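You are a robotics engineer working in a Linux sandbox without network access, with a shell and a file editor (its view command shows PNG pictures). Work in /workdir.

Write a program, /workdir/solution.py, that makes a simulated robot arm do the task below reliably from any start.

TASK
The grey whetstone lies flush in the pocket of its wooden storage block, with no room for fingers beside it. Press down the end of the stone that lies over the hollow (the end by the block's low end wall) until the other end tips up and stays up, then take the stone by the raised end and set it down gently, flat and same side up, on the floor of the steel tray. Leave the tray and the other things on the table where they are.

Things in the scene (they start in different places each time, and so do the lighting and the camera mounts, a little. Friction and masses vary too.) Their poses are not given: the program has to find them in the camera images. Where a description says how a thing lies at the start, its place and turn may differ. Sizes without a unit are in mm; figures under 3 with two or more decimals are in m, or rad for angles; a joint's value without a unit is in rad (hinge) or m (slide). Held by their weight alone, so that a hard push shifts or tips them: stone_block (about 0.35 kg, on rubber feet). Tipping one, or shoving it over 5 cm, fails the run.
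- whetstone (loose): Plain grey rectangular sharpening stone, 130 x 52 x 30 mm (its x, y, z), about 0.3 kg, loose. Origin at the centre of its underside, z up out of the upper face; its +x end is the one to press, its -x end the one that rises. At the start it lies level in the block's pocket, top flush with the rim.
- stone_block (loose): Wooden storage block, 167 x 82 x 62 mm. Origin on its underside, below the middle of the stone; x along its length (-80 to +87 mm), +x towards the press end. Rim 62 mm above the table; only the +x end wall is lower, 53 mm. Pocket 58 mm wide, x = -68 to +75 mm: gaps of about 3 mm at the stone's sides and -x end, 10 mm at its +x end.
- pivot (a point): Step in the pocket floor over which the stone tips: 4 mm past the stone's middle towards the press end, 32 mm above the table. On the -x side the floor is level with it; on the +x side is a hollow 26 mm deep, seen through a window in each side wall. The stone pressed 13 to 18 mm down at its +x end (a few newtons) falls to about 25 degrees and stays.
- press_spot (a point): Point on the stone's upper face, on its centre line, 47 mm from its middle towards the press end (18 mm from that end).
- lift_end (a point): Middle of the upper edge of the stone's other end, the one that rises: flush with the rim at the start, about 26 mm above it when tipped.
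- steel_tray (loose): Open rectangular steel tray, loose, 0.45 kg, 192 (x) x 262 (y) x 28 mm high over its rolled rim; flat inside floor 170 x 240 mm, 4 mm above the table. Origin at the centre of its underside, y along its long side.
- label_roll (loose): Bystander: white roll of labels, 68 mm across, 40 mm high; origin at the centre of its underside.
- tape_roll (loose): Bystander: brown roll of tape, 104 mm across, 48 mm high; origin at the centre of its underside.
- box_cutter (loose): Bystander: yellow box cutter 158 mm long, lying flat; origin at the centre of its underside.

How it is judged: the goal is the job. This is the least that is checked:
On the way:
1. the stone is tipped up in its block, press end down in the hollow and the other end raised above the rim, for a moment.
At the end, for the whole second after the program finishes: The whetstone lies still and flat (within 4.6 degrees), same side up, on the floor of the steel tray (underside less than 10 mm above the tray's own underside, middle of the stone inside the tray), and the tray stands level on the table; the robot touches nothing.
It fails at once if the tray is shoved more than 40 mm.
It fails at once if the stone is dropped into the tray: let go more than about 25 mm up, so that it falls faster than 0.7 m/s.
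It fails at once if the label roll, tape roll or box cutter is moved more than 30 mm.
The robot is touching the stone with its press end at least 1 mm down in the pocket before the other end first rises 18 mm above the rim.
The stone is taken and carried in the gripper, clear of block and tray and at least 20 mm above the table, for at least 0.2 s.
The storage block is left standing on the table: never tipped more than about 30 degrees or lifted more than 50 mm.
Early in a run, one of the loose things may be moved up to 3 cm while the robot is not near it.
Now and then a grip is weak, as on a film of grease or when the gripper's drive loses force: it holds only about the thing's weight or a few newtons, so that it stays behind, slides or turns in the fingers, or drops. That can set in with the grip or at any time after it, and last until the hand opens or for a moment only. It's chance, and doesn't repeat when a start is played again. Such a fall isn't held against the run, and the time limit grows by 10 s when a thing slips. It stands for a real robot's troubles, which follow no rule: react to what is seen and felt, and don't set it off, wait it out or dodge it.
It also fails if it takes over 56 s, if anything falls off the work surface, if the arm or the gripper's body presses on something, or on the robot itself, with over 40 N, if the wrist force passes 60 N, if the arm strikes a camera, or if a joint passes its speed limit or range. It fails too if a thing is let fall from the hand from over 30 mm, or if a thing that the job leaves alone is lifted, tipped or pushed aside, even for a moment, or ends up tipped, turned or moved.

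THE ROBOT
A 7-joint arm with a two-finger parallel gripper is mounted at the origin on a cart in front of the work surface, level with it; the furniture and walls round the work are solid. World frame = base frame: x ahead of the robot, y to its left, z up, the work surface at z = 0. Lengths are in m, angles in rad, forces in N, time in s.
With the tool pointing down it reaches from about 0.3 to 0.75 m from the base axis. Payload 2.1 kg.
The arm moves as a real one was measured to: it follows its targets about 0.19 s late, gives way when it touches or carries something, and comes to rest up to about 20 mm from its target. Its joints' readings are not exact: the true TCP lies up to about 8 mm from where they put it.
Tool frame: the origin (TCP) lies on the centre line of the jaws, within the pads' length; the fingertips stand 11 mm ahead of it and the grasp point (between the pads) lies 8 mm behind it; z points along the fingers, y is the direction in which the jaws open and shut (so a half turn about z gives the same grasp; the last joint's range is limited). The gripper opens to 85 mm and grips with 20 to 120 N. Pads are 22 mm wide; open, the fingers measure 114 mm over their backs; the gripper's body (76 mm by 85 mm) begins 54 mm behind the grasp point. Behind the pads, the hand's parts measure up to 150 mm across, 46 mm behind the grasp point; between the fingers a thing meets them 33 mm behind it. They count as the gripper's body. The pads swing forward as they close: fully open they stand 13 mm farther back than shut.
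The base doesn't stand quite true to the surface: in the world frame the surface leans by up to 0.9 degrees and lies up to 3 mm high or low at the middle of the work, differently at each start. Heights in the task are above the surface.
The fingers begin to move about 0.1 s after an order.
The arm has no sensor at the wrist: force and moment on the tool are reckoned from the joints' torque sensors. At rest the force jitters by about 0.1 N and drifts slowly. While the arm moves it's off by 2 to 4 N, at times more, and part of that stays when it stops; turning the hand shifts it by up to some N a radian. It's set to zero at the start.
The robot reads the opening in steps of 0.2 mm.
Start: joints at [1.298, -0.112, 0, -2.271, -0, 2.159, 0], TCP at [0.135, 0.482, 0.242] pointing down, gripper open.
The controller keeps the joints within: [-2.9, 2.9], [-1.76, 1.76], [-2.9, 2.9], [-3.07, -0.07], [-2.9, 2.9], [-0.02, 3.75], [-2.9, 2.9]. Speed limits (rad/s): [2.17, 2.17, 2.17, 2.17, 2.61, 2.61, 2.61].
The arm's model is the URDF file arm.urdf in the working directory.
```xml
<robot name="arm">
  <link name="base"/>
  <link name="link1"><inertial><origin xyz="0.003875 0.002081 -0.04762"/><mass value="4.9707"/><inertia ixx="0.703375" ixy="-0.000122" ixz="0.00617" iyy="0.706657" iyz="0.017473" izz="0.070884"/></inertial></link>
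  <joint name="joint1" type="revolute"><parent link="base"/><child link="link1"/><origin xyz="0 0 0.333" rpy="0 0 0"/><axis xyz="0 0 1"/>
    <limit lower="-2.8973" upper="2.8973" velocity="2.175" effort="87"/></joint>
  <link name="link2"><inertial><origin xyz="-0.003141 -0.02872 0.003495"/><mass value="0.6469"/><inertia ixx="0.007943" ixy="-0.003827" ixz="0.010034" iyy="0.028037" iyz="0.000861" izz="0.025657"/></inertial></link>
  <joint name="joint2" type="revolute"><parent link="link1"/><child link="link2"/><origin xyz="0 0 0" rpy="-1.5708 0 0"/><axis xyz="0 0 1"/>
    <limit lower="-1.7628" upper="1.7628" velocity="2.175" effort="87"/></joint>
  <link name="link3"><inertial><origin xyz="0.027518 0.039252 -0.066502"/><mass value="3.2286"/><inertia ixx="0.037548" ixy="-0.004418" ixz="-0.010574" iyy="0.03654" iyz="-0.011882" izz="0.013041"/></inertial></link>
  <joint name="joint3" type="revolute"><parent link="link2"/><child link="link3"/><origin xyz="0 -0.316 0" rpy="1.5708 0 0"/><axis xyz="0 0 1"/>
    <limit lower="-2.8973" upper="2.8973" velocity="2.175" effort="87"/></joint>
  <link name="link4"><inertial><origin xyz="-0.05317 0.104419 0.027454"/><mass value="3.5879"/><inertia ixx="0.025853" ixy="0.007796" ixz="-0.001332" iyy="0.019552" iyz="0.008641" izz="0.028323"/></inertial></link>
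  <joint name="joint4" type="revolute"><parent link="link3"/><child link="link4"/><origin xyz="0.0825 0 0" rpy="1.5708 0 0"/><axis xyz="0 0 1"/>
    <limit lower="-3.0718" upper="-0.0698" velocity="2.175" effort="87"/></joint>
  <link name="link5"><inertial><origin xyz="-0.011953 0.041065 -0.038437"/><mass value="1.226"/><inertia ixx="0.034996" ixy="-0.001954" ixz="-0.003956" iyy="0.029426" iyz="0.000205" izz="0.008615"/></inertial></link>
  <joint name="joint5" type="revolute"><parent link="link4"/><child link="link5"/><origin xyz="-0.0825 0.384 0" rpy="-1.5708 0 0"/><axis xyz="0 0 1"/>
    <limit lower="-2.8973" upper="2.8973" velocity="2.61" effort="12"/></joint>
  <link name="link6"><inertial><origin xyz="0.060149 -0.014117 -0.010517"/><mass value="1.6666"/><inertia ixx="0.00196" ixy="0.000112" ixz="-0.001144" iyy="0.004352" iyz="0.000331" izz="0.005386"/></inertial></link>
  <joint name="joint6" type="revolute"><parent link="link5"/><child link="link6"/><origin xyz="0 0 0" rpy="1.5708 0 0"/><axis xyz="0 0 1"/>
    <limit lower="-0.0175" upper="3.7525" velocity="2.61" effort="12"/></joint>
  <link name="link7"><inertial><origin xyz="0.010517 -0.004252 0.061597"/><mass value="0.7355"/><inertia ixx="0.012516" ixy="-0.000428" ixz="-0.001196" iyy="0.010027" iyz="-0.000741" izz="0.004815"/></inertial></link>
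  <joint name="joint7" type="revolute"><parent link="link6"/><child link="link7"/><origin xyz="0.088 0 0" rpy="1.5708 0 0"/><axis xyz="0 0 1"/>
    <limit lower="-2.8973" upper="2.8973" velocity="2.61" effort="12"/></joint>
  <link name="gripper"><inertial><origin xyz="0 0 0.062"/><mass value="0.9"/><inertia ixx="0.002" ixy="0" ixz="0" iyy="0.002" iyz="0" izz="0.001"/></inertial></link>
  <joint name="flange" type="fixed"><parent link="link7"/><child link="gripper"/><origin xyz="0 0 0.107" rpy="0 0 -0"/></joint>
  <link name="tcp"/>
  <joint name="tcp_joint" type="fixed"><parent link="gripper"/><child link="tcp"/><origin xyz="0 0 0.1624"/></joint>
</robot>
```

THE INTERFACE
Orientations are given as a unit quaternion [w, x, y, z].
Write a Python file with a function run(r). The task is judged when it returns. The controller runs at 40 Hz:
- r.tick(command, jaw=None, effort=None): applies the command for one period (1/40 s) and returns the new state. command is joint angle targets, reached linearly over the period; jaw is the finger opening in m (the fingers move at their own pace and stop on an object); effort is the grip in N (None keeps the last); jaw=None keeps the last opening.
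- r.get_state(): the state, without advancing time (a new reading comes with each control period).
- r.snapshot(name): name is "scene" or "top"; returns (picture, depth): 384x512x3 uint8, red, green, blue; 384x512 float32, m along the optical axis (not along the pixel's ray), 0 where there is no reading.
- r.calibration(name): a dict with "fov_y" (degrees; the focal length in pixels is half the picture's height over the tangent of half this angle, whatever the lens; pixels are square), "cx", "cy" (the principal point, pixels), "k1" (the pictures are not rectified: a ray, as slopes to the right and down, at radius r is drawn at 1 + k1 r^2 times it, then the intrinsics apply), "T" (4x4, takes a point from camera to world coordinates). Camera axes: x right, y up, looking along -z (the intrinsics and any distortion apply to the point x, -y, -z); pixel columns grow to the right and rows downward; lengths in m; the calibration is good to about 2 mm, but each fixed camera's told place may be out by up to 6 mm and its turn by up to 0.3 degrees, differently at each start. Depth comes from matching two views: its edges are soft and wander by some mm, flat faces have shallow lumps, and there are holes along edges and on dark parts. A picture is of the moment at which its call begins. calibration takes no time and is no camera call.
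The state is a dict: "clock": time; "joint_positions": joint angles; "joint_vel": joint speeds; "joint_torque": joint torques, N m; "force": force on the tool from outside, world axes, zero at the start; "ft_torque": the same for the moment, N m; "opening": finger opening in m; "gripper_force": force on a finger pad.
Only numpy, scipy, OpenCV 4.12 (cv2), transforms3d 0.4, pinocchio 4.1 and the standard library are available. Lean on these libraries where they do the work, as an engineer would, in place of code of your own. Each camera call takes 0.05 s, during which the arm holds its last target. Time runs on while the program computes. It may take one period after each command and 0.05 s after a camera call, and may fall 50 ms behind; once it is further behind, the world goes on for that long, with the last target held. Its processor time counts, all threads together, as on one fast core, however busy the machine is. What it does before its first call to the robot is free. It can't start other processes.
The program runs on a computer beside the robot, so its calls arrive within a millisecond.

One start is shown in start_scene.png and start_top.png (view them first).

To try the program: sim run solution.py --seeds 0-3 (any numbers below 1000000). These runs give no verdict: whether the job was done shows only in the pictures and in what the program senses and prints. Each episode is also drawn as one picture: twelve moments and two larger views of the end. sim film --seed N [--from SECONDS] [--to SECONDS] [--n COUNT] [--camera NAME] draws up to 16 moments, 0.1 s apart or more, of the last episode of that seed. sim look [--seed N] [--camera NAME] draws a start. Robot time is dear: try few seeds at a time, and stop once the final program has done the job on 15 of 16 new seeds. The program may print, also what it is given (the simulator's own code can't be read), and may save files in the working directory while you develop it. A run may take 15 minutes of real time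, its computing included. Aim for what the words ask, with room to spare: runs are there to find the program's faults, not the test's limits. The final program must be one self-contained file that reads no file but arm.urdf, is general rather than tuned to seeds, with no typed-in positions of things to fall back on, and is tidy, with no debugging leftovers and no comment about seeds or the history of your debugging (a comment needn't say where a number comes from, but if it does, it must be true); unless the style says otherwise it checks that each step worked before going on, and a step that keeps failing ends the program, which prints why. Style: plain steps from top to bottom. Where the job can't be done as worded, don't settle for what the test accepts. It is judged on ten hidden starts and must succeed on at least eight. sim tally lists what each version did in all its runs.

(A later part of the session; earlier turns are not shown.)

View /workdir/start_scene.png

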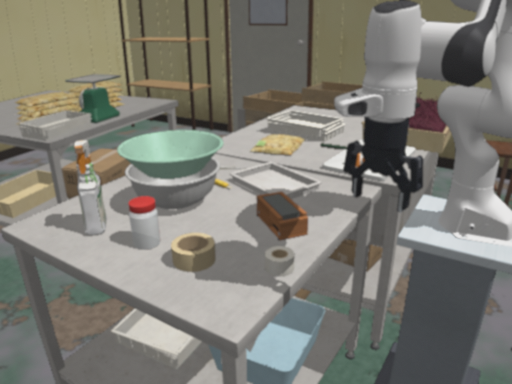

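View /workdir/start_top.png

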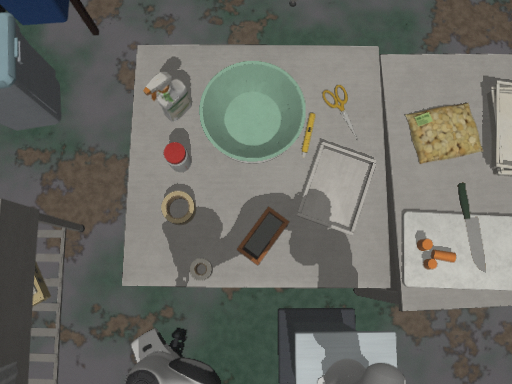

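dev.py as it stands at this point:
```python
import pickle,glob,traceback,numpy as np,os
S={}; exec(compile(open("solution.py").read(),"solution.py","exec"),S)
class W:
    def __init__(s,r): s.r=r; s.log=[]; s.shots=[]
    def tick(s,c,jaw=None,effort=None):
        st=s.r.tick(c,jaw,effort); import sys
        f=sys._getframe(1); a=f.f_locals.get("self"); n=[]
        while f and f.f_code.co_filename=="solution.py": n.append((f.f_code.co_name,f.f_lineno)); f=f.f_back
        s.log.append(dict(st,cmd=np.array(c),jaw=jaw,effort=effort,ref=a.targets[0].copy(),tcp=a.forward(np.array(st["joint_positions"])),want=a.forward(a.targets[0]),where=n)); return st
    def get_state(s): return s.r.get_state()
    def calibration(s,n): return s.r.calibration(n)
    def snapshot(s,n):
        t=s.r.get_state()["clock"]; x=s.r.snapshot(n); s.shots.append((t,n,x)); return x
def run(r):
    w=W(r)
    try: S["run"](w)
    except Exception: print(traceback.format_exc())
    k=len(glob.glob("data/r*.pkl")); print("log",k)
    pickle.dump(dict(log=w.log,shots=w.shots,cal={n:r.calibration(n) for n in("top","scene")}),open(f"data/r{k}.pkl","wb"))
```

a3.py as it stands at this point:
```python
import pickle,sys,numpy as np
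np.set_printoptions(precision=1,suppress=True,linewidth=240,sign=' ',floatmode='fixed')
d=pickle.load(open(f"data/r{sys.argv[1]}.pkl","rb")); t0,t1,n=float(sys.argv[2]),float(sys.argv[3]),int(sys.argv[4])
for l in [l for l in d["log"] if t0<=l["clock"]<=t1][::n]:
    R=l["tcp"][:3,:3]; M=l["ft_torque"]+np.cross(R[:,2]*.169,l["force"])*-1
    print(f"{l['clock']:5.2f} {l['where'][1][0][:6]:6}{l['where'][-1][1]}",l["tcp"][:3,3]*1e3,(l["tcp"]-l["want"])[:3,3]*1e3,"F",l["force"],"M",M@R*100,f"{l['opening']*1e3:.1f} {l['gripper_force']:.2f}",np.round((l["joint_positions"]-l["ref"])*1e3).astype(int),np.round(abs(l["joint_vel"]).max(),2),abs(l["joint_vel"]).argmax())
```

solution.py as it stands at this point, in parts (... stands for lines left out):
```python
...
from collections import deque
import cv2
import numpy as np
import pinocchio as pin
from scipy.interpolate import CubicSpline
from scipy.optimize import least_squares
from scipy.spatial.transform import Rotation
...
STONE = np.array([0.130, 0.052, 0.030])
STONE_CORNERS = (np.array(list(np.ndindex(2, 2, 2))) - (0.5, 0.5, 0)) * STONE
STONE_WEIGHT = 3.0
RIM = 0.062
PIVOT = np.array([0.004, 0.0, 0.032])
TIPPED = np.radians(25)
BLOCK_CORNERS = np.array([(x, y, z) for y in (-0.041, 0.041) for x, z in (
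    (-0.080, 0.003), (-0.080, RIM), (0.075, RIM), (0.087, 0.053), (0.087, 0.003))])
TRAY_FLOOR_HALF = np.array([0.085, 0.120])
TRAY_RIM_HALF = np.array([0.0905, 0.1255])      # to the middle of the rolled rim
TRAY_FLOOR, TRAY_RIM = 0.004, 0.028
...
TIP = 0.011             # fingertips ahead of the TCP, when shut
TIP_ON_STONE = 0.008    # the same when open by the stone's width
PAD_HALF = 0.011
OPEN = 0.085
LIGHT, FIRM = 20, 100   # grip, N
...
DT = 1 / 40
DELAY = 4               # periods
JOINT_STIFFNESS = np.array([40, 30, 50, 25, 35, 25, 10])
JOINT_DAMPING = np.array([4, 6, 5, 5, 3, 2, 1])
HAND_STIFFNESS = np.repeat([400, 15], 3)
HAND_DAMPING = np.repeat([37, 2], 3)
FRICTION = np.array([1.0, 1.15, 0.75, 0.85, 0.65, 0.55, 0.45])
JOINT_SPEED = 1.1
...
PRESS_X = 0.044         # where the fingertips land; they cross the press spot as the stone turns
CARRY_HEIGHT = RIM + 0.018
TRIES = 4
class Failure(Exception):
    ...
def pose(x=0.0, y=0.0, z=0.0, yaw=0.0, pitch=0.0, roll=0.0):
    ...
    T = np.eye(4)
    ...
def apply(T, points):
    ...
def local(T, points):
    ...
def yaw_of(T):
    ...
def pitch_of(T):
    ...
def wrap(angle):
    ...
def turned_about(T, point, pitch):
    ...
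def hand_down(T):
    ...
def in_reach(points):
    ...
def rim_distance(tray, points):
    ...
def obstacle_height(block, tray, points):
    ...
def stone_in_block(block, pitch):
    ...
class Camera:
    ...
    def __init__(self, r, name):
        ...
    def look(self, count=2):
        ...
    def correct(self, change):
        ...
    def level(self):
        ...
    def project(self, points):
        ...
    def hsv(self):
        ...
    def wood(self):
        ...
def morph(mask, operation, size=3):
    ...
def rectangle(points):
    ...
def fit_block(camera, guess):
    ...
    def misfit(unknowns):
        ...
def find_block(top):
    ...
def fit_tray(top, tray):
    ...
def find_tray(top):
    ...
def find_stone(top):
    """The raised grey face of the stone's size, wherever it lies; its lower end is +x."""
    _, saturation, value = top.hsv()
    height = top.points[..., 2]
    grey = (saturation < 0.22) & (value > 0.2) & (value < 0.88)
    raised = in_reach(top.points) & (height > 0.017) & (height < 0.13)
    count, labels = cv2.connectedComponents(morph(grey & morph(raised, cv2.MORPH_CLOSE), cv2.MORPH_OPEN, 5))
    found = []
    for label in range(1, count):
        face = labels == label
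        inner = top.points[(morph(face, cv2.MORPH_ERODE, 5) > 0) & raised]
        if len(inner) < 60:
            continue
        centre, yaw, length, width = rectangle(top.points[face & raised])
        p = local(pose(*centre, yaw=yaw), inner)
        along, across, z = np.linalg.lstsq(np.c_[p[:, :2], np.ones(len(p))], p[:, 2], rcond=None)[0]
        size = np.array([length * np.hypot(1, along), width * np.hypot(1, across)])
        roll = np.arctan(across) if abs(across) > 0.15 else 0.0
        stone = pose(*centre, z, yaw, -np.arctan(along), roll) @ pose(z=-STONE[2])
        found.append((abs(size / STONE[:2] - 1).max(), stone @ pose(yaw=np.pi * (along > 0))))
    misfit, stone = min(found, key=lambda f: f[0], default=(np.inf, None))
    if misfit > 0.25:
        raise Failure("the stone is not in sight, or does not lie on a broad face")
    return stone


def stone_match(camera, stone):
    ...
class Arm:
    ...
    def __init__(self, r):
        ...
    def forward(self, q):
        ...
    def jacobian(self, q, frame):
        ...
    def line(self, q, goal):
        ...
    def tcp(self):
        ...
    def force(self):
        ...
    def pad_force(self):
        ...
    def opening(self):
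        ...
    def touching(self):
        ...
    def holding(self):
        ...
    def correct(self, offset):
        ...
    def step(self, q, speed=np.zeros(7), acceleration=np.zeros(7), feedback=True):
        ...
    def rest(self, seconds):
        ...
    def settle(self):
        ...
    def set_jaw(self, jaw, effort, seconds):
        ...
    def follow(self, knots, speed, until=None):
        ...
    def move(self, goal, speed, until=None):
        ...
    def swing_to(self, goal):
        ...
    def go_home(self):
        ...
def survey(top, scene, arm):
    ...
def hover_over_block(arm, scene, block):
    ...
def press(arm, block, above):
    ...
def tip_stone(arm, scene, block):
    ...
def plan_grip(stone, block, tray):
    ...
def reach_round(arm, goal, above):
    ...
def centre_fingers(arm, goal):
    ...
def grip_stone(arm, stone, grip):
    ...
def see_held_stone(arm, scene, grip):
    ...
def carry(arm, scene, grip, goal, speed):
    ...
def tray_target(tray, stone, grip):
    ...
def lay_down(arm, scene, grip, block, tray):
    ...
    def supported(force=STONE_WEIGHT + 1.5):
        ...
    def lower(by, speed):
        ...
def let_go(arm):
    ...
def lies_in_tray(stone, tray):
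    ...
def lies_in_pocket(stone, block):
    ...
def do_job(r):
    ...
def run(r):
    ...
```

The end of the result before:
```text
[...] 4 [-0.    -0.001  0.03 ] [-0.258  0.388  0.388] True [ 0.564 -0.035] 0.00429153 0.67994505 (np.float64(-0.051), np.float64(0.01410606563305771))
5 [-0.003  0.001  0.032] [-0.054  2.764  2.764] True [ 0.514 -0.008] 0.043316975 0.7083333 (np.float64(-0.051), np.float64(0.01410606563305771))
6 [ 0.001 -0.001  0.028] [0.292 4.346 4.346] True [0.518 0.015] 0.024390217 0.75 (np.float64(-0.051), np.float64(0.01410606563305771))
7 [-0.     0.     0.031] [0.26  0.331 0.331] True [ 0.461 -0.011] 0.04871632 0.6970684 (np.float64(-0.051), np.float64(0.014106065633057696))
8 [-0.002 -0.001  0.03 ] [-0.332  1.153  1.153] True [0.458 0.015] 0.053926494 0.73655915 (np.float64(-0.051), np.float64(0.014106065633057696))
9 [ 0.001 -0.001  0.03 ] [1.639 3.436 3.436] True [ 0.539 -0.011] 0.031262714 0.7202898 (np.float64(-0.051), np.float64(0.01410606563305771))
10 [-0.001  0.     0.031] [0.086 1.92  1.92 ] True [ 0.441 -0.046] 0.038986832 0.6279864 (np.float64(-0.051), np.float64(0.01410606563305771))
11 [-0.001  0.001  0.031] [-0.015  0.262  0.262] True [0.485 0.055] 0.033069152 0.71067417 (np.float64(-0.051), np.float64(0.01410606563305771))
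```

```bash
cd /workdir; sed -i 's/(value < 0.88)/(value < 0.95)/' solution.py; sim run dev.py --seeds 3-6; sim run dev.py --seeds 1
```

```text
seed 3: ran (42.34 s, 0.29 s of it while the program computed)
  peaks (forces smoothed over 0.04 s; joint_speed as a share of its limit): {'wrist_N': 6.7, 'joint_speed': 0.41}
  printed:
    DBG press [ 0.0443 -0.0004  0.0748] [ 0.0537 -0.0004  0.058 ] 0.45 0.12
    DBG dx 0.0039
    DBG plan -0.051 0.0141
    DBG gap 0.0142
    DBG push -1.97 0.69 0.062083000000000006
    DBG grip 0.050318 62.38 [ 0.0006 -0.0002 -0.0007]
    The grip changed on the way.
    DBG held [0.39 0.34 0.29 0.25 0.19 0.11 0.09 0.07 0.07 0.09] 0.050318 59.71
    DBG held [0.44 0.4  0.32 0.25 0.17 0.09 0.06 0.05 0.05 0.05] 0.050318 59.71
    DBG laid [0.4815 0.2607 0.0313] 4.7
    DBG seen [0.0264 0.2335 0.0312] [ 0.0008 -0.001   0.0312] [15.6 15.6]
    The stone is not flat in the tray; taking it again.
    DBG plan -0.051 0.0061
    DBG gap 0.0032
    DBG grip 0.048870000000000004 102.51 [ 0.0003  0.0001 -0.0002]
    DBG held [ 0.62  0.46  0.17  0.04 -0.   -0.   -0.03 -0.05 -0.07 -0.08] 0.048689 103.69
    DBG held [ 0.31  0.18 -0.1  -0.24 -0.32 -0.34 -0.31 -0.29 -0.2  -0.16] 0.048689 103.64
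    DBG held [ 0.25  0.21 -0.14 -0.25 -0.32 -0.34 -0.29 -0.28 -0.17 -0.15] 0.048689 103.64
    DBG laid [0.5672 0.0441 0.0058] 4.6
    DBG seen [-0.0029  0.0082  0.0032] [-0.0459  0.2206  0.0032] [0.9 0.9]
    The stone lies flat in the tray.
    log 7
seed 4: ran (24.96 s, 0.21 s of it while the program computed)
  peaks (forces smoothed over 0.04 s; joint_speed as a share of its limit): {'wrist_N': 5.22, 'joint_speed': 0.42}
  printed:
    DBG press [0.0441 0.0006 0.0756] [0.0515 0.001  0.0577] 0.48 0.21
    DBG dx 0.0086
    DBG plan -0.051 0.0141
    DBG gap 0.0142
    DBG push -0.67 0.28 0.062083000000000006
    DBG grip 0.049232000000000005 102.62 [ 0.0002 -0.0009  0.0004]
    DBG held [ 0.5   0.13 -0.13 -0.17 -0.14 -0.07  0.14  0.16  0.06  0.01] 0.049051000000000004 103.63
    DBG held [ 0.05  0.16  0.01 -0.13 -0.26 -0.33 -0.35 -0.31 -0.26 -0.26] 0.049051000000000004 103.65
    DBG held [ 0.11  0.17 -0.05 -0.21 -0.31 -0.37 -0.38 -0.34 -0.28 -0.27] 0.049051000000000004 103.65
    DBG laid [ 0.566  -0.035   0.0068] 4.8
    DBG seen [ 0.0094 -0.0019  0.0012] [-0.2867  0.0764  0.0012] [0.8 0.8]
    The stone lies flat in the tray.
    log 5
seed 5: ran (22.55 s, 0.2 s of it while the program computed)
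  peaks (forces smoothed over 0.04 s; joint_speed as a share of its limit): {'wrist_N': 6.06, 'joint_speed': 0.43}
  printed:
    DBG press [ 0.0444 -0.0009  0.0772] [ 0.0537 -0.001   0.0594] 0.42 0.19
    DBG dx 0.0061
    DBG plan -0.051 0.0141
    DBG gap 0.0023
    DBG grip 0.049232000000000005 102.45 [ 0.     -0.0002 -0.0003]
    DBG held [ 0.53  0.26  0.04 -0.01 -0.    0.01  0.08  0.09  0.08  0.1 ] 0.049232000000000005 103.31
    DBG held [ 0.26  0.25  0.07 -0.1  -0.24 -0.35 -0.39 -0.35 -0.28 -0.24] 0.049232000000000005 103.42
    DBG held [ 0.32  0.3   0.13 -0.05 -0.19 -0.3  -0.35 -0.3  -0.24 -0.23] 0.049232000000000005 103.42
    DBG laid [ 0.5133 -0.0096  0.0069] 4.9
    DBG seen [0.0019 0.0075 0.0033] [-0.0754  0.2104  0.0033] [0.5 0.5]
    The stone lies flat in the tray.
    log 4
seed 6: ran (23.88 s, 0.21 s of it while the program computed)
  peaks (forces smoothed over 0.04 s; joint_speed as a share of its limit): {'wrist_N': 6.08, 'joint_speed': 0.45}
  printed:
    DBG press [ 0.0447 -0.      0.0746] [0.0528 0.0005 0.0589] 0.47 0.16
    DBG dx 0.0026
    DBG plan -0.051 0.0141
    DBG gap 0.0023
    DBG grip 0.049413000000000006 102.61 [ 0.     -0.0009 -0.0003]
    DBG held [0.7  0.35 0.12 0.05 0.03 0.05 0.07 0.05 0.04 0.05] 0.049413000000000006 103.46
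    DBG held [ 0.58  0.32  0.02 -0.15 -0.26 -0.33 -0.37 -0.32 -0.28 -0.28] 0.049413000000000006 103.56
    DBG held [ 0.54  0.28  0.01 -0.15 -0.27 -0.33 -0.38 -0.32 -0.26 -0.23] 0.049413000000000006 103.56
    DBG laid [0.5196 0.0148 0.0029] 4.8
    DBG seen [0.0005 0.0029 0.0023] [-0.1596  0.232   0.0023] [0.9 0.9]
    The stone lies flat in the tray.
    log 6
seed 3 drawn, picture: /workdir/pics/film_21_3.png
seed 4 drawn, picture: /workdir/pics/film_21_4.png
seed 5 drawn, picture: /workdir/pics/film_21_5.png
seed 6 drawn, picture: /workdir/pics/film_21_6.png
4 run
seed 1: ran (24.42 s, 0.17 s of it while the program computed)
  peaks (forces smoothed over 0.04 s; joint_speed as a share of its limit): {'wrist_N': 6.45, 'joint_speed': 0.36}
  printed:
    DBG press [ 0.0442 -0.0001  0.0769] [ 0.0523 -0.0004  0.0622] 0.4 0.14
    DBG dx 0.0009
    DBG plan -0.051 0.0141
    DBG gap 0.0142
    DBG push 1.57 0.6 0.062083000000000006
    DBG grip 0.049413000000000006 102.97 [ 0.0004 -0.0001  0.0001]
    DBG held [ 0.59  0.31  0.1   0.06  0.07  0.06  0.05 -0.01 -0.03  0.05] 0.049413000000000006 103.55
    DBG held [ 0.37  0.32  0.04 -0.17 -0.3  -0.39 -0.43 -0.36 -0.32 -0.33] 0.049413000000000006 103.57
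    DBG held [ 0.34  0.3   0.02 -0.18 -0.3  -0.39 -0.43 -0.37 -0.36 -0.37] 0.049413000000000006 103.57
    DBG laid [0.5466 0.0916 0.005 ] 5.0
    DBG seen [0.0041 0.0011 0.0029] [0.1595 0.1977 0.0029] [1.1 1.1]
    The stone lies flat in the tray.
    log 8
seed 1 drawn, picture: /workdir/pics/film_22_1.png
1 run
```

```bash
cd /workdir; python3 a3.py 7 10.2 17.5 3 | cut -c1-135; python3 - <<'E'
import pickle
for k in (5,8):
    L=pickle.load(open(f"/workdir/data/r{k}.pkl","rb"))["log"]
    print([(round(l["opening"]*1e3,1),round(l["gripper_force"],1)) for l in L if any(w[0]=="grip_stone" for w in l["where"]) and l["opening"]<.068][::2])
E
sim film --seed 3 --from 11 --to 30 --n 12
```

```text
10.20 follow682 [ 494.8  262.3  117.9] [-0.9 -0.1  0.5] F [-0.5 -2.0 -0.5] M [ 23.9 -75.1   8.0] 85.1 0.00 [  6  -3  -6  -3 -10   2  13
10.28 follow682 [ 495.2  262.7  117.4] [-0.7  0.3  0.4] F [-0.2 -2.5 -1.0] M [ 28.1 -76.1  12.1] 85.1 0.00 [  8  -2  -9  -3 -15   5  20
10.35 follow682 [ 495.8  263.0  116.2] [-0.6  0.6  0.2] F [-0.7 -2.6 -1.1] M [ 27.5 -70.7  12.5] 85.1 0.00 [  9  -1 -10  -3 -13   7  19
10.43 follow682 [ 496.3  263.2  114.6] [-0.5  0.6 -0.2] F [-1.3 -1.8 -1.6] M [ 19.9 -63.2   8.9] 85.1 0.00 [ 6  0 -7 -2 -8  7 12] 0.12 
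10.50 follow682 [ 497.0  263.0  112.8] [-0.5  0.3 -0.5] F [-1.7 -2.1 -0.7] M [ 16.4 -61.7   8.6] 85.1 0.00 [ 4  1 -4 -1 -2  3  5] 0.07 
10.57 follow682 [ 497.7  263.1  111.3] [-0.6  0.2 -0.5] F [-1.5 -1.2 -1.2] M [  9.9 -62.5   7.2] 85.1 0.00 [ 1  0  1 -1  6 -1 -2] 0.07 
10.65 follow682 [ 498.5  263.2  110.0] [-0.5  0.2 -0.3] F [-1.1 -1.3 -1.9] M [ 13.6 -64.5   8.2] 85.1 0.00 [ 0  0  3  0  8 -3 -6] 0.07 
10.72 follow682 [ 499.4  263.2  108.8] [-0.2  0.1  0.1] F [-0.4 -1.9 -1.9] M [ 23.3 -72.6  10.7] 85.1 0.00 [-2 -1  4  0  7 -4 -9] 0.08 
10.80 follow682 [ 500.4  263.0  107.5] [ 0.0 -0.2  0.3] F [-0.5 -2.0 -1.2] M [ 22.2 -72.4  10.5] 85.1 0.00 [-3 -1  4  0  6 -3 -9] 0.09 
10.88 follow682 [ 501.2  262.8  106.0] [ 0.2 -0.6  0.3] F [-0.3 -2.2 -0.7] M [ 24.0 -72.8   9.4] 85.1 0.00 [-3 -1  3  0  4 -2 -8] 0.08 
10.95 follow682 [ 501.8  262.8  104.3] [ 0.0 -0.7  0.1] F [-0.7 -1.4 -1.1] M [ 14.6 -69.3   7.6] 85.1 0.00 [-3 -1  2 -1  4 -1 -7] 0.08 
11.03 follow682 [ 502.4  263.0  102.6] [-0.1 -0.6 -0.0] F [-0.0 -2.0 -1.1] M [ 22.8 -78.3  10.0] 85.1 0.00 [-3 -1  2 -1  3 -1 -6] 0.08 
11.10 follow682 [ 503.0  263.4  101.0] [-0.1 -0.4 -0.1] F [ 0.1 -2.0 -1.2] M [ 23.4 -81.8   9.7] 85.1 0.00 [-2 -1  2 -1  3 -1 -5] 0.08 
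11.18 follow682 [ 503.7  263.8   99.5] [-0.2 -0.1 -0.1] F [-0.0 -1.9 -1.1] M [ 23.4 -77.3  10.2] 85.1 0.00 [-2  0  2  0  3 -1 -4] 0.08 
11.25 follow682 [ 504.4  264.1   98.0] [-0.1  0.0 -0.1] F [-0.5 -1.9 -1.4] M [ 21.4 -71.1  10.8] 85.1 0.00 [-1  0  2  0  3 -1 -4] 0.08 
11.32 follow682 [ 505.2  264.2   96.5] [-0.1  0.0 -0.1] F [-0.2 -2.3 -2.4] M [ 28.6 -74.0  11.6] 85.1 0.00 [-1  0  2  0  2 -1 -3] 0.08 
11.40 follow682 [ 506.0  264.3   95.0] [ 0.0  0.0  0.0] F [-0.5 -2.0 -1.8] M [ 23.7 -70.9  10.8] 85.1 0.00 [-1  0  1  0  2 -1 -3] 0.08 
11.47 follow682 [ 506.7  264.3   93.4] [ 0.1 -0.1 -0.0] F [-1.1 -1.8 -2.6] M [ 18.8 -66.2  11.8] 85.1 0.00 [-1  0  1  0  2 -1 -3] 0.08 
11.55 follow682 [ 507.4  264.4   91.9] [ 0.0 -0.2 -0.0] F [-0.7 -2.0 -2.1] M [ 23.9 -68.6  11.9] 85.1 0.00 [-1  0  1  0  1 -1 -2] 0.08 
11.62 follow682 [ 508.1  264.6   90.4] [ 0.1 -0.1  0.0] F [-1.1 -1.2 -2.0] M [ 13.4 -67.9   6.3] 85.1 0.00 [-1  0  1  0  1 -1 -2] 0.08 
11.70 follow682 [ 508.8  264.7   88.9] [ 0.1 -0.1  0.0] F [-1.3 -2.0 -2.1] M [ 21.8 -65.2   9.1] 85.1 0.00 [-1  0  1  0  1  0 -2] 0.08 
11.78 follow682 [ 509.5  264.9   87.3] [ 0.0 -0.0 -0.0] F [-1.1 -2.1 -1.8] M [ 24.1 -66.9  10.6] 85.1 0.00 [-1  0  1  0  1 -1 -2] 0.08 
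11.85 follow682 [ 510.2  265.1   85.8] [ 0.1  0.0  0.0] F [-0.9 -2.1 -2.2] M [ 23.0 -68.9  10.7] 85.1 0.00 [-1  0  1  0  1  0 -1] 0.08 
11.93 follow682 [ 510.9  265.2   84.3] [ 0.0  0.0 -0.0] F [-0.4 -1.3 -2.3] M [ 16.8 -75.5   7.4] 85.1 0.00 [-1  0  1  0  1  0 -1] 0.08 
12.00 follow682 [ 511.6  265.4   82.8] [ 0.0  0.0  0.0] F [-0.2 -1.5 -2.2] M [ 17.8 -78.5   9.4] 85.1 0.00 [-1  0  1  0  1  0 -1] 0.08 
12.07 follow682 [ 512.3  265.6   81.2] [ 0.0  0.1 -0.0] F [-0.4 -2.3 -2.1] M [ 27.6 -74.2  10.9] 85.1 0.00 [-1  0  1  0  1  0 -1] 0.08 
12.15 follow682 [ 513.0  265.7   79.8] [ 0.1  0.1  0.0] F [-0.2 -1.6 -2.3] M [ 22.5 -77.3  10.5] 85.1 0.00 [ 0  0  1  0  1  0 -1] 0.07 
12.22 follow682 [ 513.6  265.8   78.6] [ 0.1  0.0  0.0] F [-0.5 -1.7 -2.0] M [ 19.4 -72.9   9.2] 85.1 0.00 [ 0  0  0  0  0  0 -1] 0.05 
12.30 follow682 [ 514.0  265.8   77.6] [ 0.1  0.0  0.0] F [-0.0 -1.9 -2.1] M [ 23.2 -79.9  10.9] 85.1 0.00 [ 0  0  0  0  0  0 -1] 0.04 
12.38 follow682 [ 514.1  265.8   77.0] [ 0.0 -0.0 -0.1] F [-0.1 -2.1 -1.6] M [ 24.2 -74.5  10.7] 85.1 0.00 [ 0  0  1  0  1  0 -1] 0.01 
12.45 follow682 [ 514.1  265.8   76.9] [-0.1 -0.1 -0.0] F [-0.1 -2.3 -1.4] M [ 29.1 -77.7  11.3] 85.1 0.00 [-1  0  1  0  1 -1 -2] 0.0 5
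12.53 settle682 [ 514.1  265.8   76.9] [-0.1 -0.1 -0.0] F [-0.3 -1.9 -1.5] M [ 24.0 -74.5   8.4] 85.1 0.00 [-1  0  1  0  2 -1 -2] 0.0 4
12.60 settle682 [ 514.1  265.7   76.9] [-0.1 -0.2 -0.0] F [-0.1 -1.8 -1.3] M [ 23.7 -78.6   9.6] 85.1 0.00 [-1  0  1  0  2 -1 -2] 0.0 3
12.68 rest  682 [ 514.1  265.8   76.9] [-0.2 -0.1 -0.0] F [ 0.0 -1.9 -1.7] M [ 24.7 -79.7  10.0] 85.1 0.00 [-1  0  1  0  2 -1 -2] 0.0 1
12.75 rest  682 [ 514.1  265.8   76.8] [-0.1 -0.1 -0.1] F [-0.2 -2.3 -1.6] M [ 27.8 -76.7  10.1] 85.1 0.00 [-1  0  1  0  2 -1 -2] 0.0 6
12.82 rest  682 [ 514.1  265.8   76.9] [-0.1 -0.1 -0.0] F [-0.2 -2.0 -1.5] M [ 24.8 -77.7   9.4] 85.1 0.00 [-1  0  1  0  2 -1 -2] 0.0 6
12.90 rest  682 [ 514.1  265.8   76.9] [-0.2 -0.1 -0.0] F [-0.3 -1.8 -1.8] M [ 21.8 -77.2  10.6] 85.1 0.00 [-1  0  1  0  2 -1 -2] 0.0 2
12.97 rest  682 [ 514.1  265.8   76.9] [-0.1 -0.0  0.0] F [-0.1 -1.9 -1.8] M [ 22.7 -78.3  10.9] 83.3 0.00 [-1  0  1  0  2 -1 -2] 0.0 4
13.05 rest  682 [ 514.1  265.8   76.9] [-0.1 -0.1  0.0] F [-0.2 -1.8 -1.9] M [ 22.4 -79.2  10.4] 80.2 0.00 [-1  0  1  0  2 -1 -2] 0.0 4
13.12 rest  682 [ 514.1  265.8   76.9] [-0.1 -0.1  0.0] F [-0.4 -2.0 -1.9] M [ 24.7 -74.3  10.3] 77.3 0.00 [-1  0  1  0  1 -1 -2] 0.0 4
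13.20 rest  682 [ 514.1  265.7   76.9] [-0.2 -0.1 -0.0] F [-0.3 -1.9 -1.7] M [ 22.4 -77.1   9.6] 74.2 0.00 [-1  0  1  0  2 -1 -2] 0.0 5
13.28 rest  682 [ 514.1  265.8   76.9] [-0.1 -0.1 -0.0] F [-0.6 -2.1 -1.9] M [ 24.2 -71.7  11.7] 71.1 0.00 [-1  0  1  0  2 -1 -2] 0.0 5
13.35 rest  682 [ 514.1  265.8   76.9] [-0.2 -0.0 -0.0] F [-0.3 -1.9 -1.8] M [ 23.3 -78.0   9.5] 68.2 0.00 [-1  0  1  0  2 -1 -2] 0.0 4
13.43 rest  682 [ 514.1  266.0   77.0] [-0.1  0.1  0.1] F [-1.2 -0.8 -0.3] M [ 34.1 -71.3  11.2] 65.2 0.47 [-1  0  1  0  2  0 -2] 0.01 
13.50 rest  682 [ 514.3  266.5   77.3] [ 0.0  0.6  0.4] F [-0.5 -0.4 -0.4] M [ 37.9 -73.2  12.1] 62.3 0.67 [ 0  0  1  0  1  1 -2] 0.01 
13.57 rest  682 [ 514.3  266.5   77.3] [ 0.0  0.7  0.4] F [-0.9 -0.1 -0.4] M [ 34.0 -74.8   9.0] 62.1 0.68 [ 0  0  1  0  2  1 -2] 0.0 2
13.65 follow682 [ 515.6  259.6   77.3] [ 0.0  0.7  0.4] F [-0.5 -0.0 -0.6] M [ 34.2 -78.4  11.6] 62.1 0.69 [ 0  0  1  0  1  1 -2] 0.0 4
13.72 follow682 [ 515.6  259.5   77.3] [ 0.0  0.7  0.4] F [-0.7 -1.6 -2.0] M [ 20.5 -73.6   6.9] 64.4 0.00 [ 0  0  1  0  2  1 -2] 0.01 
13.80 follow682 [ 515.6  259.5   77.3] [ 0.0  0.6  0.4] F [-1.1 -1.5 -1.9] M [ 19.6 -68.5   6.9] 66.2 0.00 [ 1  0 -1  0  0  1  0] 0.0 0
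13.88 follow682 [ 515.7  259.3   77.2] [ 0.1  0.4  0.3] F [-0.7 -1.7 -2.1] M [ 18.0 -71.0   7.5] 66.2 0.00 [ 7  0 -8  0 -8  5  9] 0.12 
13.95 follow682 [ 515.6  259.7   77.0] [ 0.0  0.7  0.1] F [-0.6 -1.1 -1.4] M [ 12.3 -73.7   7.0] 66.2 0.00 [ 11   2 -13  -1 -16  10  20
14.03 follow682 [ 515.3  260.2   76.4] [-0.2  1.0 -0.5] F [-0.5 -1.3 -1.3] M [ 14.3 -75.0   7.8] 66.2 0.00 [ 11   3 -14  -2 -16  13  22
14.10 follow682 [ 515.0  260.5   76.0] [-0.4  1.0 -0.9] F [-0.6 -0.8 -1.5] M [  8.7 -74.1   6.6] 66.2 0.00 [  6   4  -8  -2 -11  12  15
14.18 follow682 [ 515.0  260.6   76.0] [-0.4  0.9 -0.9] F [-0.7 -0.8 -1.5] M [  9.7 -74.8   4.6] 66.2 0.00 [ 0  3 -2 -2 -6 10  9] 0.0 3
14.25 follow682 [ 515.3  260.7   76.2] [-0.1  0.7 -0.7] F [-0.6 -0.7 -1.6] M [  7.5 -75.1   4.7] 66.2 0.00 [-3  3  2 -1 -3  9  6] 0.01 
14.32 follow682 [ 515.5  260.8   76.4] [ 0.2  0.4 -0.5] F [-0.6 -0.9 -1.8] M [ 10.8 -73.2   5.1] 66.2 0.00 [-5  2  3 -1 -1  8  3] 0.03 
14.40 follow682 [ 515.5  261.2   76.5] [ 0.2  0.5 -0.4] F [-0.3 -1.5 -2.0] M [ 17.7 -73.6   8.2] 66.2 0.00 [-5  2  3 -1  1  7  0] 0.05 
14.47 follow682 [ 515.3  261.5   76.6] [ 0.1  0.5 -0.3] F [-0.4 -1.3 -1.9] M [ 16.5 -75.8   6.6] 66.2 0.00 [-4  2  3 -1  4  7 -3] 0.06 
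14.55 follow682 [ 515.0  261.9   76.6] [-0.1  0.6 -0.3] F [-1.1 -1.0 -2.1] M [ 10.2 -66.7   6.0] 66.2 0.00 [-3  1  3 -1  5  6 -6] 0.05 
14.62 follow682 [ 514.9  262.2   76.7] [-0.2  0.6 -0.2] F [-1.5 -1.2 -2.2] M [ 11.8 -64.3   6.7] 66.2 0.00 [-2  1  2 -2  6  6 -8] 0.05 
14.70 follow682 [ 514.8  262.4   76.7] [-0.2  0.5 -0.2] F [-1.7 -0.7 -2.2] M [  5.8 -62.9   5.7] 66.2 0.00 [-2  1  2 -2  5  5 -8] 0.05 
14.78 follow682 [ 514.8  262.6   76.9] [-0.1  0.4  0.0] F [-1.8 -0.9 -2.3] M [  8.6 -60.7   6.7] 66.2 0.00 [-2  0  2 -2  4  5 -7] 0.06 
14.85 follow682 [ 514.9  262.8   77.1] [-0.0  0.3  0.2] F [-1.7 -1.3 -2.1] M [ 12.2 -60.3   6.8] 66.2 0.00 [-2  0  1 -1  3  4 -6] 0.05 
14.93 follow682 [ 514.9  263.0   77.2] [ 0.0  0.2  0.3] F [-1.7 -1.3 -2.3] M [ 14.1 -60.7   7.8] 66.2 0.00 [-2 -1  1 -1  3  4 -6] 0.05 
15.00 follow682 [ 514.8  263.3   77.3] [-0.0  0.1  0.4] F [-1.9 -1.3 -2.4] M [ 12.5 -58.2   8.3] 66.2 0.00 [-2 -1  1 -2  3  3 -5] 0.05 
15.07 follow682 [ 514.6  263.6   77.4] [-0.1  0.1  0.5] F [-1.9 -2.0 -2.4] M [ 21.2 -56.4   8.3] 66.2 0.00 [-2 -1  1 -2  2  3 -5] 0.05 
15.15 follow682 [ 514.4  263.9   77.5] [-0.2  0.0  0.6] F [-1.6 -1.8 -2.1] M [ 19.3 -64.8   9.0] 66.2 0.00 [-1 -2  1 -2  2  2 -4] 0.05 
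15.22 follow682 [ 514.3  264.2   77.6] [-0.2  0.1  0.7] F [-1.6 -1.8 -1.7] M [ 18.7 -61.4   9.7] 66.2 0.00 [-1 -2  1 -2  2  2 -4] 0.05 
15.30 follow682 [ 514.3  264.5   77.6] [-0.2  0.1  0.7] F [-1.6 -1.7 -1.7] M [ 17.4 -63.0   8.0] 66.2 0.00 [-1 -2  1 -2  2  1 -3] 0.05 
15.38 follow682 [ 514.3  264.8   77.5] [-0.1  0.0  0.6] F [-1.3 -1.8 -1.7] M [ 20.0 -67.6   9.6] 66.2 0.00 [-1 -2  1 -1  1  1 -3] 0.04 
15.45 follow682 [ 514.3  265.0   77.4] [-0.1 -0.0  0.5] F [-1.3 -2.2 -1.9] M [ 24.9 -65.1  12.8] 66.2 0.00 [-1 -2  1 -1  1  0 -2] 0.05 
15.53 follow682 [ 514.2  265.2   77.2] [-0.1 -0.2  0.3] F [-0.9 -2.1 -2.2] M [ 24.0 -70.1  11.5] 66.2 0.00 [-1 -1  1 -1  1  0 -2] 0.04 
15.60 follow682 [ 514.1  265.3   77.1] [-0.2 -0.3  0.2] F [-1.1 -1.8 -2.1] M [ 18.5 -67.0  11.5] 66.2 0.00 [ 0 -1  0 -1  1 -1 -2] 0.03 
15.68 follow682 [ 514.0  265.5   77.1] [-0.3 -0.3  0.2] F [-0.6 -1.9 -1.8] M [ 23.8 -72.6  10.8] 66.2 0.00 [ 0 -2  0 -1  1 -1 -2] 0.02 
15.75 follow682 [ 513.9  265.6   77.2] [-0.3 -0.3  0.3] F [-0.2 -2.0 -1.8] M [ 25.7 -77.3   9.6] 66.2 0.00 [-1 -2  1 -1  2 -1 -2] 0.0 3
15.82 follow682 [ 513.9  265.6   77.2] [-0.4 -0.2  0.3] F [-0.1 -2.3 -1.5] M [ 28.4 -79.1  11.4] 66.2 0.00 [-1 -2  1 -1  2 -1 -2] 0.0 5
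15.90 settle682 [ 513.9  265.6   77.2] [-0.3 -0.2  0.3] F [-0.6 -2.0 -1.6] M [ 23.8 -73.9  11.2] 66.2 0.00 [-1 -2  1 -1  2 -1 -2] 0.0 2
15.97 settle682 [ 513.9  265.6   77.1] [-0.4 -0.3  0.2] F [-0.0 -2.1 -1.5] M [ 27.1 -79.3  11.4] 66.2 0.00 [-1 -2  1 -1  2 -1 -3] 0.0 1
16.05 rest  682 [ 513.9  265.6   77.2] [-0.3 -0.3  0.3] F [-0.0 -2.2 -1.7] M [ 27.1 -77.6  11.5] 66.2 0.00 [-1 -2  1 -1  2 -1 -3] 0.0 6
16.12 rest  682 [ 513.9  265.6   77.2] [-0.3 -0.2  0.3] F [ 0.0 -2.3 -1.7] M [ 28.8 -79.6  11.0] 60.5 0.00 [-1 -2  1 -1  2 -1 -2] 0.0 1
16.20 rest  682 [ 514.0  265.6   77.3] [-0.2 -0.3  0.4] F [-0.2 -1.6 -1.1] M [ 32.1 -76.8  13.8] 51.6 23.78 [-1 -2  1 -1  2 -1 -2] 0.02
16.27 rest  682 [ 514.0  265.7   77.3] [-0.2 -0.2  0.4] F [-0.7 -1.8 -1.0] M [ 28.7 -80.4  12.8] 51.6 23.69 [-1 -2  1 -1  2 -1 -3] 0.0 
16.35 rest  682 [ 514.2  265.8   77.5] [-0.0 -0.1  0.6] F [-3.1 -2.7  1.7] M [  19.9 -130.2   11.5] 49.2 104.28 [-1 -2  1 -1  2 -1 -2] 
16.43 rest  682 [ 514.5  266.1   77.8] [ 0.3  0.2  0.9] F [-1.1 -1.2 -0.3] M [ 36.7 -73.7  20.7] 49.2 102.82 [-1 -2  1  0  2 -1 -2] 0.0
16.50 rest  682 [ 514.5  266.2   77.8] [ 0.2  0.3  0.9] F [-0.8 -0.8 -0.9] M [ 44.7 -66.1  33.0] 49.4 93.89 [-1 -2  1  0  2 -1 -2] 0.01
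16.57 rest  682 [ 514.5  266.1   77.8] [ 0.2  0.3  0.9] F [-0.5 -0.8 -1.1] M [ 41.0 -63.9  26.4] 50.3 62.38 [-1 -2  1  0  2 -1 -2] 0.0 
16.65 follow682 [ 514.5  266.1   77.8] [ 0.2  0.3  0.9] F [-0.6 -0.7 -1.1] M [ 42.1 -63.1  27.0] 50.3 61.26 [-1 -2  1  0  2 -1 -2] 0.0 
16.73 follow682 [ 514.6  266.2   77.9] [ 0.4  0.4  1.0] F [-1.6 -1.6 -1.6] M [ 38.7 -77.0  22.3] 50.3 61.16 [ 0 -2  1  0  2 -1 -2] 0.0 
16.80 follow682 [ 514.7  266.4   78.0] [ 0.4  0.6  1.1] F [-1.7 -2.3 -2.2] M [ 30.8 -75.8  18.1] 50.3 61.10 [ 3 -2 -3  0 -1  1  1] 0.03
16.88 follow682 [ 514.9  266.5   78.0] [ 0.5  0.6  1.0] F [-2.3 -2.9 -1.8] M [ 20.9 -70.9   8.4] 50.3 61.11 [  9   0  -9   1 -11   2  1
16.95 follow682 [ 515.4  266.4   77.7] [ 0.6  0.5  0.5] F [-2.5 -2.2 -1.5] M [ 11.5 -72.4   6.5] 50.3 61.12 [ 15   1 -15   2 -17   2  2
17.02 follow682 [ 515.9  266.5   77.5] [ 0.7  0.5 -0.1] F [-1.2 -2.4 -1.7] M [ 16.5 -79.6   5.9] 50.3 60.81 [ 17   3 -17   3 -16   2  2
17.10 rest  682 [ 516.4  266.5   77.5] [ 0.5  0.0 -0.0] F [-0.9 -2.2 -1.6] M [ 13.1 -83.7   7.3] 50.3 60.28 [-38  -1  43   6  40 -20 -4
17.18 rest  682 [ 517.5  265.8   78.1] [ 1.7 -0.7  0.5] F [-0.1 -0.3 -1.3] M [ 25.4 -93.8  10.9] 50.3 59.80 [-42  -2  45   8  37 -23 -4
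17.25 rest  682 [ 517.5  265.4   78.1] [ 1.6 -1.1  0.5] F [ 0.2 -0.6 -0.7] M [ 11.4 -84.8   5.9] 50.3 59.73 [-31  -2  34   8  27 -23 -3
17.32 rest  682 [ 517.4  265.6   78.2] [ 1.5 -0.9  0.7] F [ 0.3 -1.0 -0.8] M [ 17.8 -89.2   8.8] 50.3 59.71 [-23  -2  27   8  23 -23 -3
[(0.0, 0.0), (0.0, 0.0), (2.4, 0.0), (9.6, 0.0), (17.0, 0.0), (24.6, 0.0), (32.0, 0.0), (39.5, 0.0), (46.9, 0.0), (54.3, 0.0), (61.7, 0.0), (67.2, 0.0), (65.2, 0.4), (63.2, 0.5), (62.1, 0.2), (62.1, 0.3), (62.1, 0.3), (62.1, 0.3), (64.4, 0.0), (66.2, 0.0), (66.2, 0.0), (66.2, 0.0), (66.2, 0.0), (66.2, 0.0), (66.2, 0.0), (66.2, 0.0), (66.2, 0.0), (66.2, 0.0), (66.2, 0.0), (66.2, 0.0), (66.2, 0.0), (66.2, 0.0), (66.2, 0.0), (66.2, 0.0), (66.2, 0.0), (66.2, 0.0), (60.5, 0.0), (53.2, 0.8), (51.2, 26.4), (51.2, 26.4), (51.2, 26.4), (49.2, 102.6), (49.2, 102.6), (49.2, 102.6), (49.2, 102.6), (49.2, 102.6)]
[(0.0, 0.0), (0.0, 0.0), (2.4, 0.0), (9.6, 0.0), (17.0, 0.0), (24.6, 0.0), (32.0, 0.0), (39.5, 0.0), (46.9, 0.0), (54.3, 0.0), (61.7, 0.0), (67.2, 0.0), (65.2, 0.4), (63.2, 0.6), (62.1, 0.6), (62.1, 0.6), (62.1, 0.6), (62.1, 0.6), (64.4, 0.0), (66.2, 0.0), (66.2, 0.0), (66.2, 0.0), (66.2, 0.0), (66.2, 0.0), (66.2, 0.0), (66.2, 0.0), (66.2, 0.0), (66.2, 0.0), (66.2, 0.0), (66.2, 0.0), (66.2, 0.0), (66.2, 0.0), (66.2, 0.0), (66.2, 0.0), (66.2, 0.0), (63.9, 0.0), (56.8, 0.0), (51.6, 23.4), (51.6, 23.4), (51.6, 23.5), (49.4, 104.1), (49.4, 102.9), (49.4, 103.0), (49.4, 103.0), (49.4, 103.0)]
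picture: /workdir/pics/part_0_3.png
```

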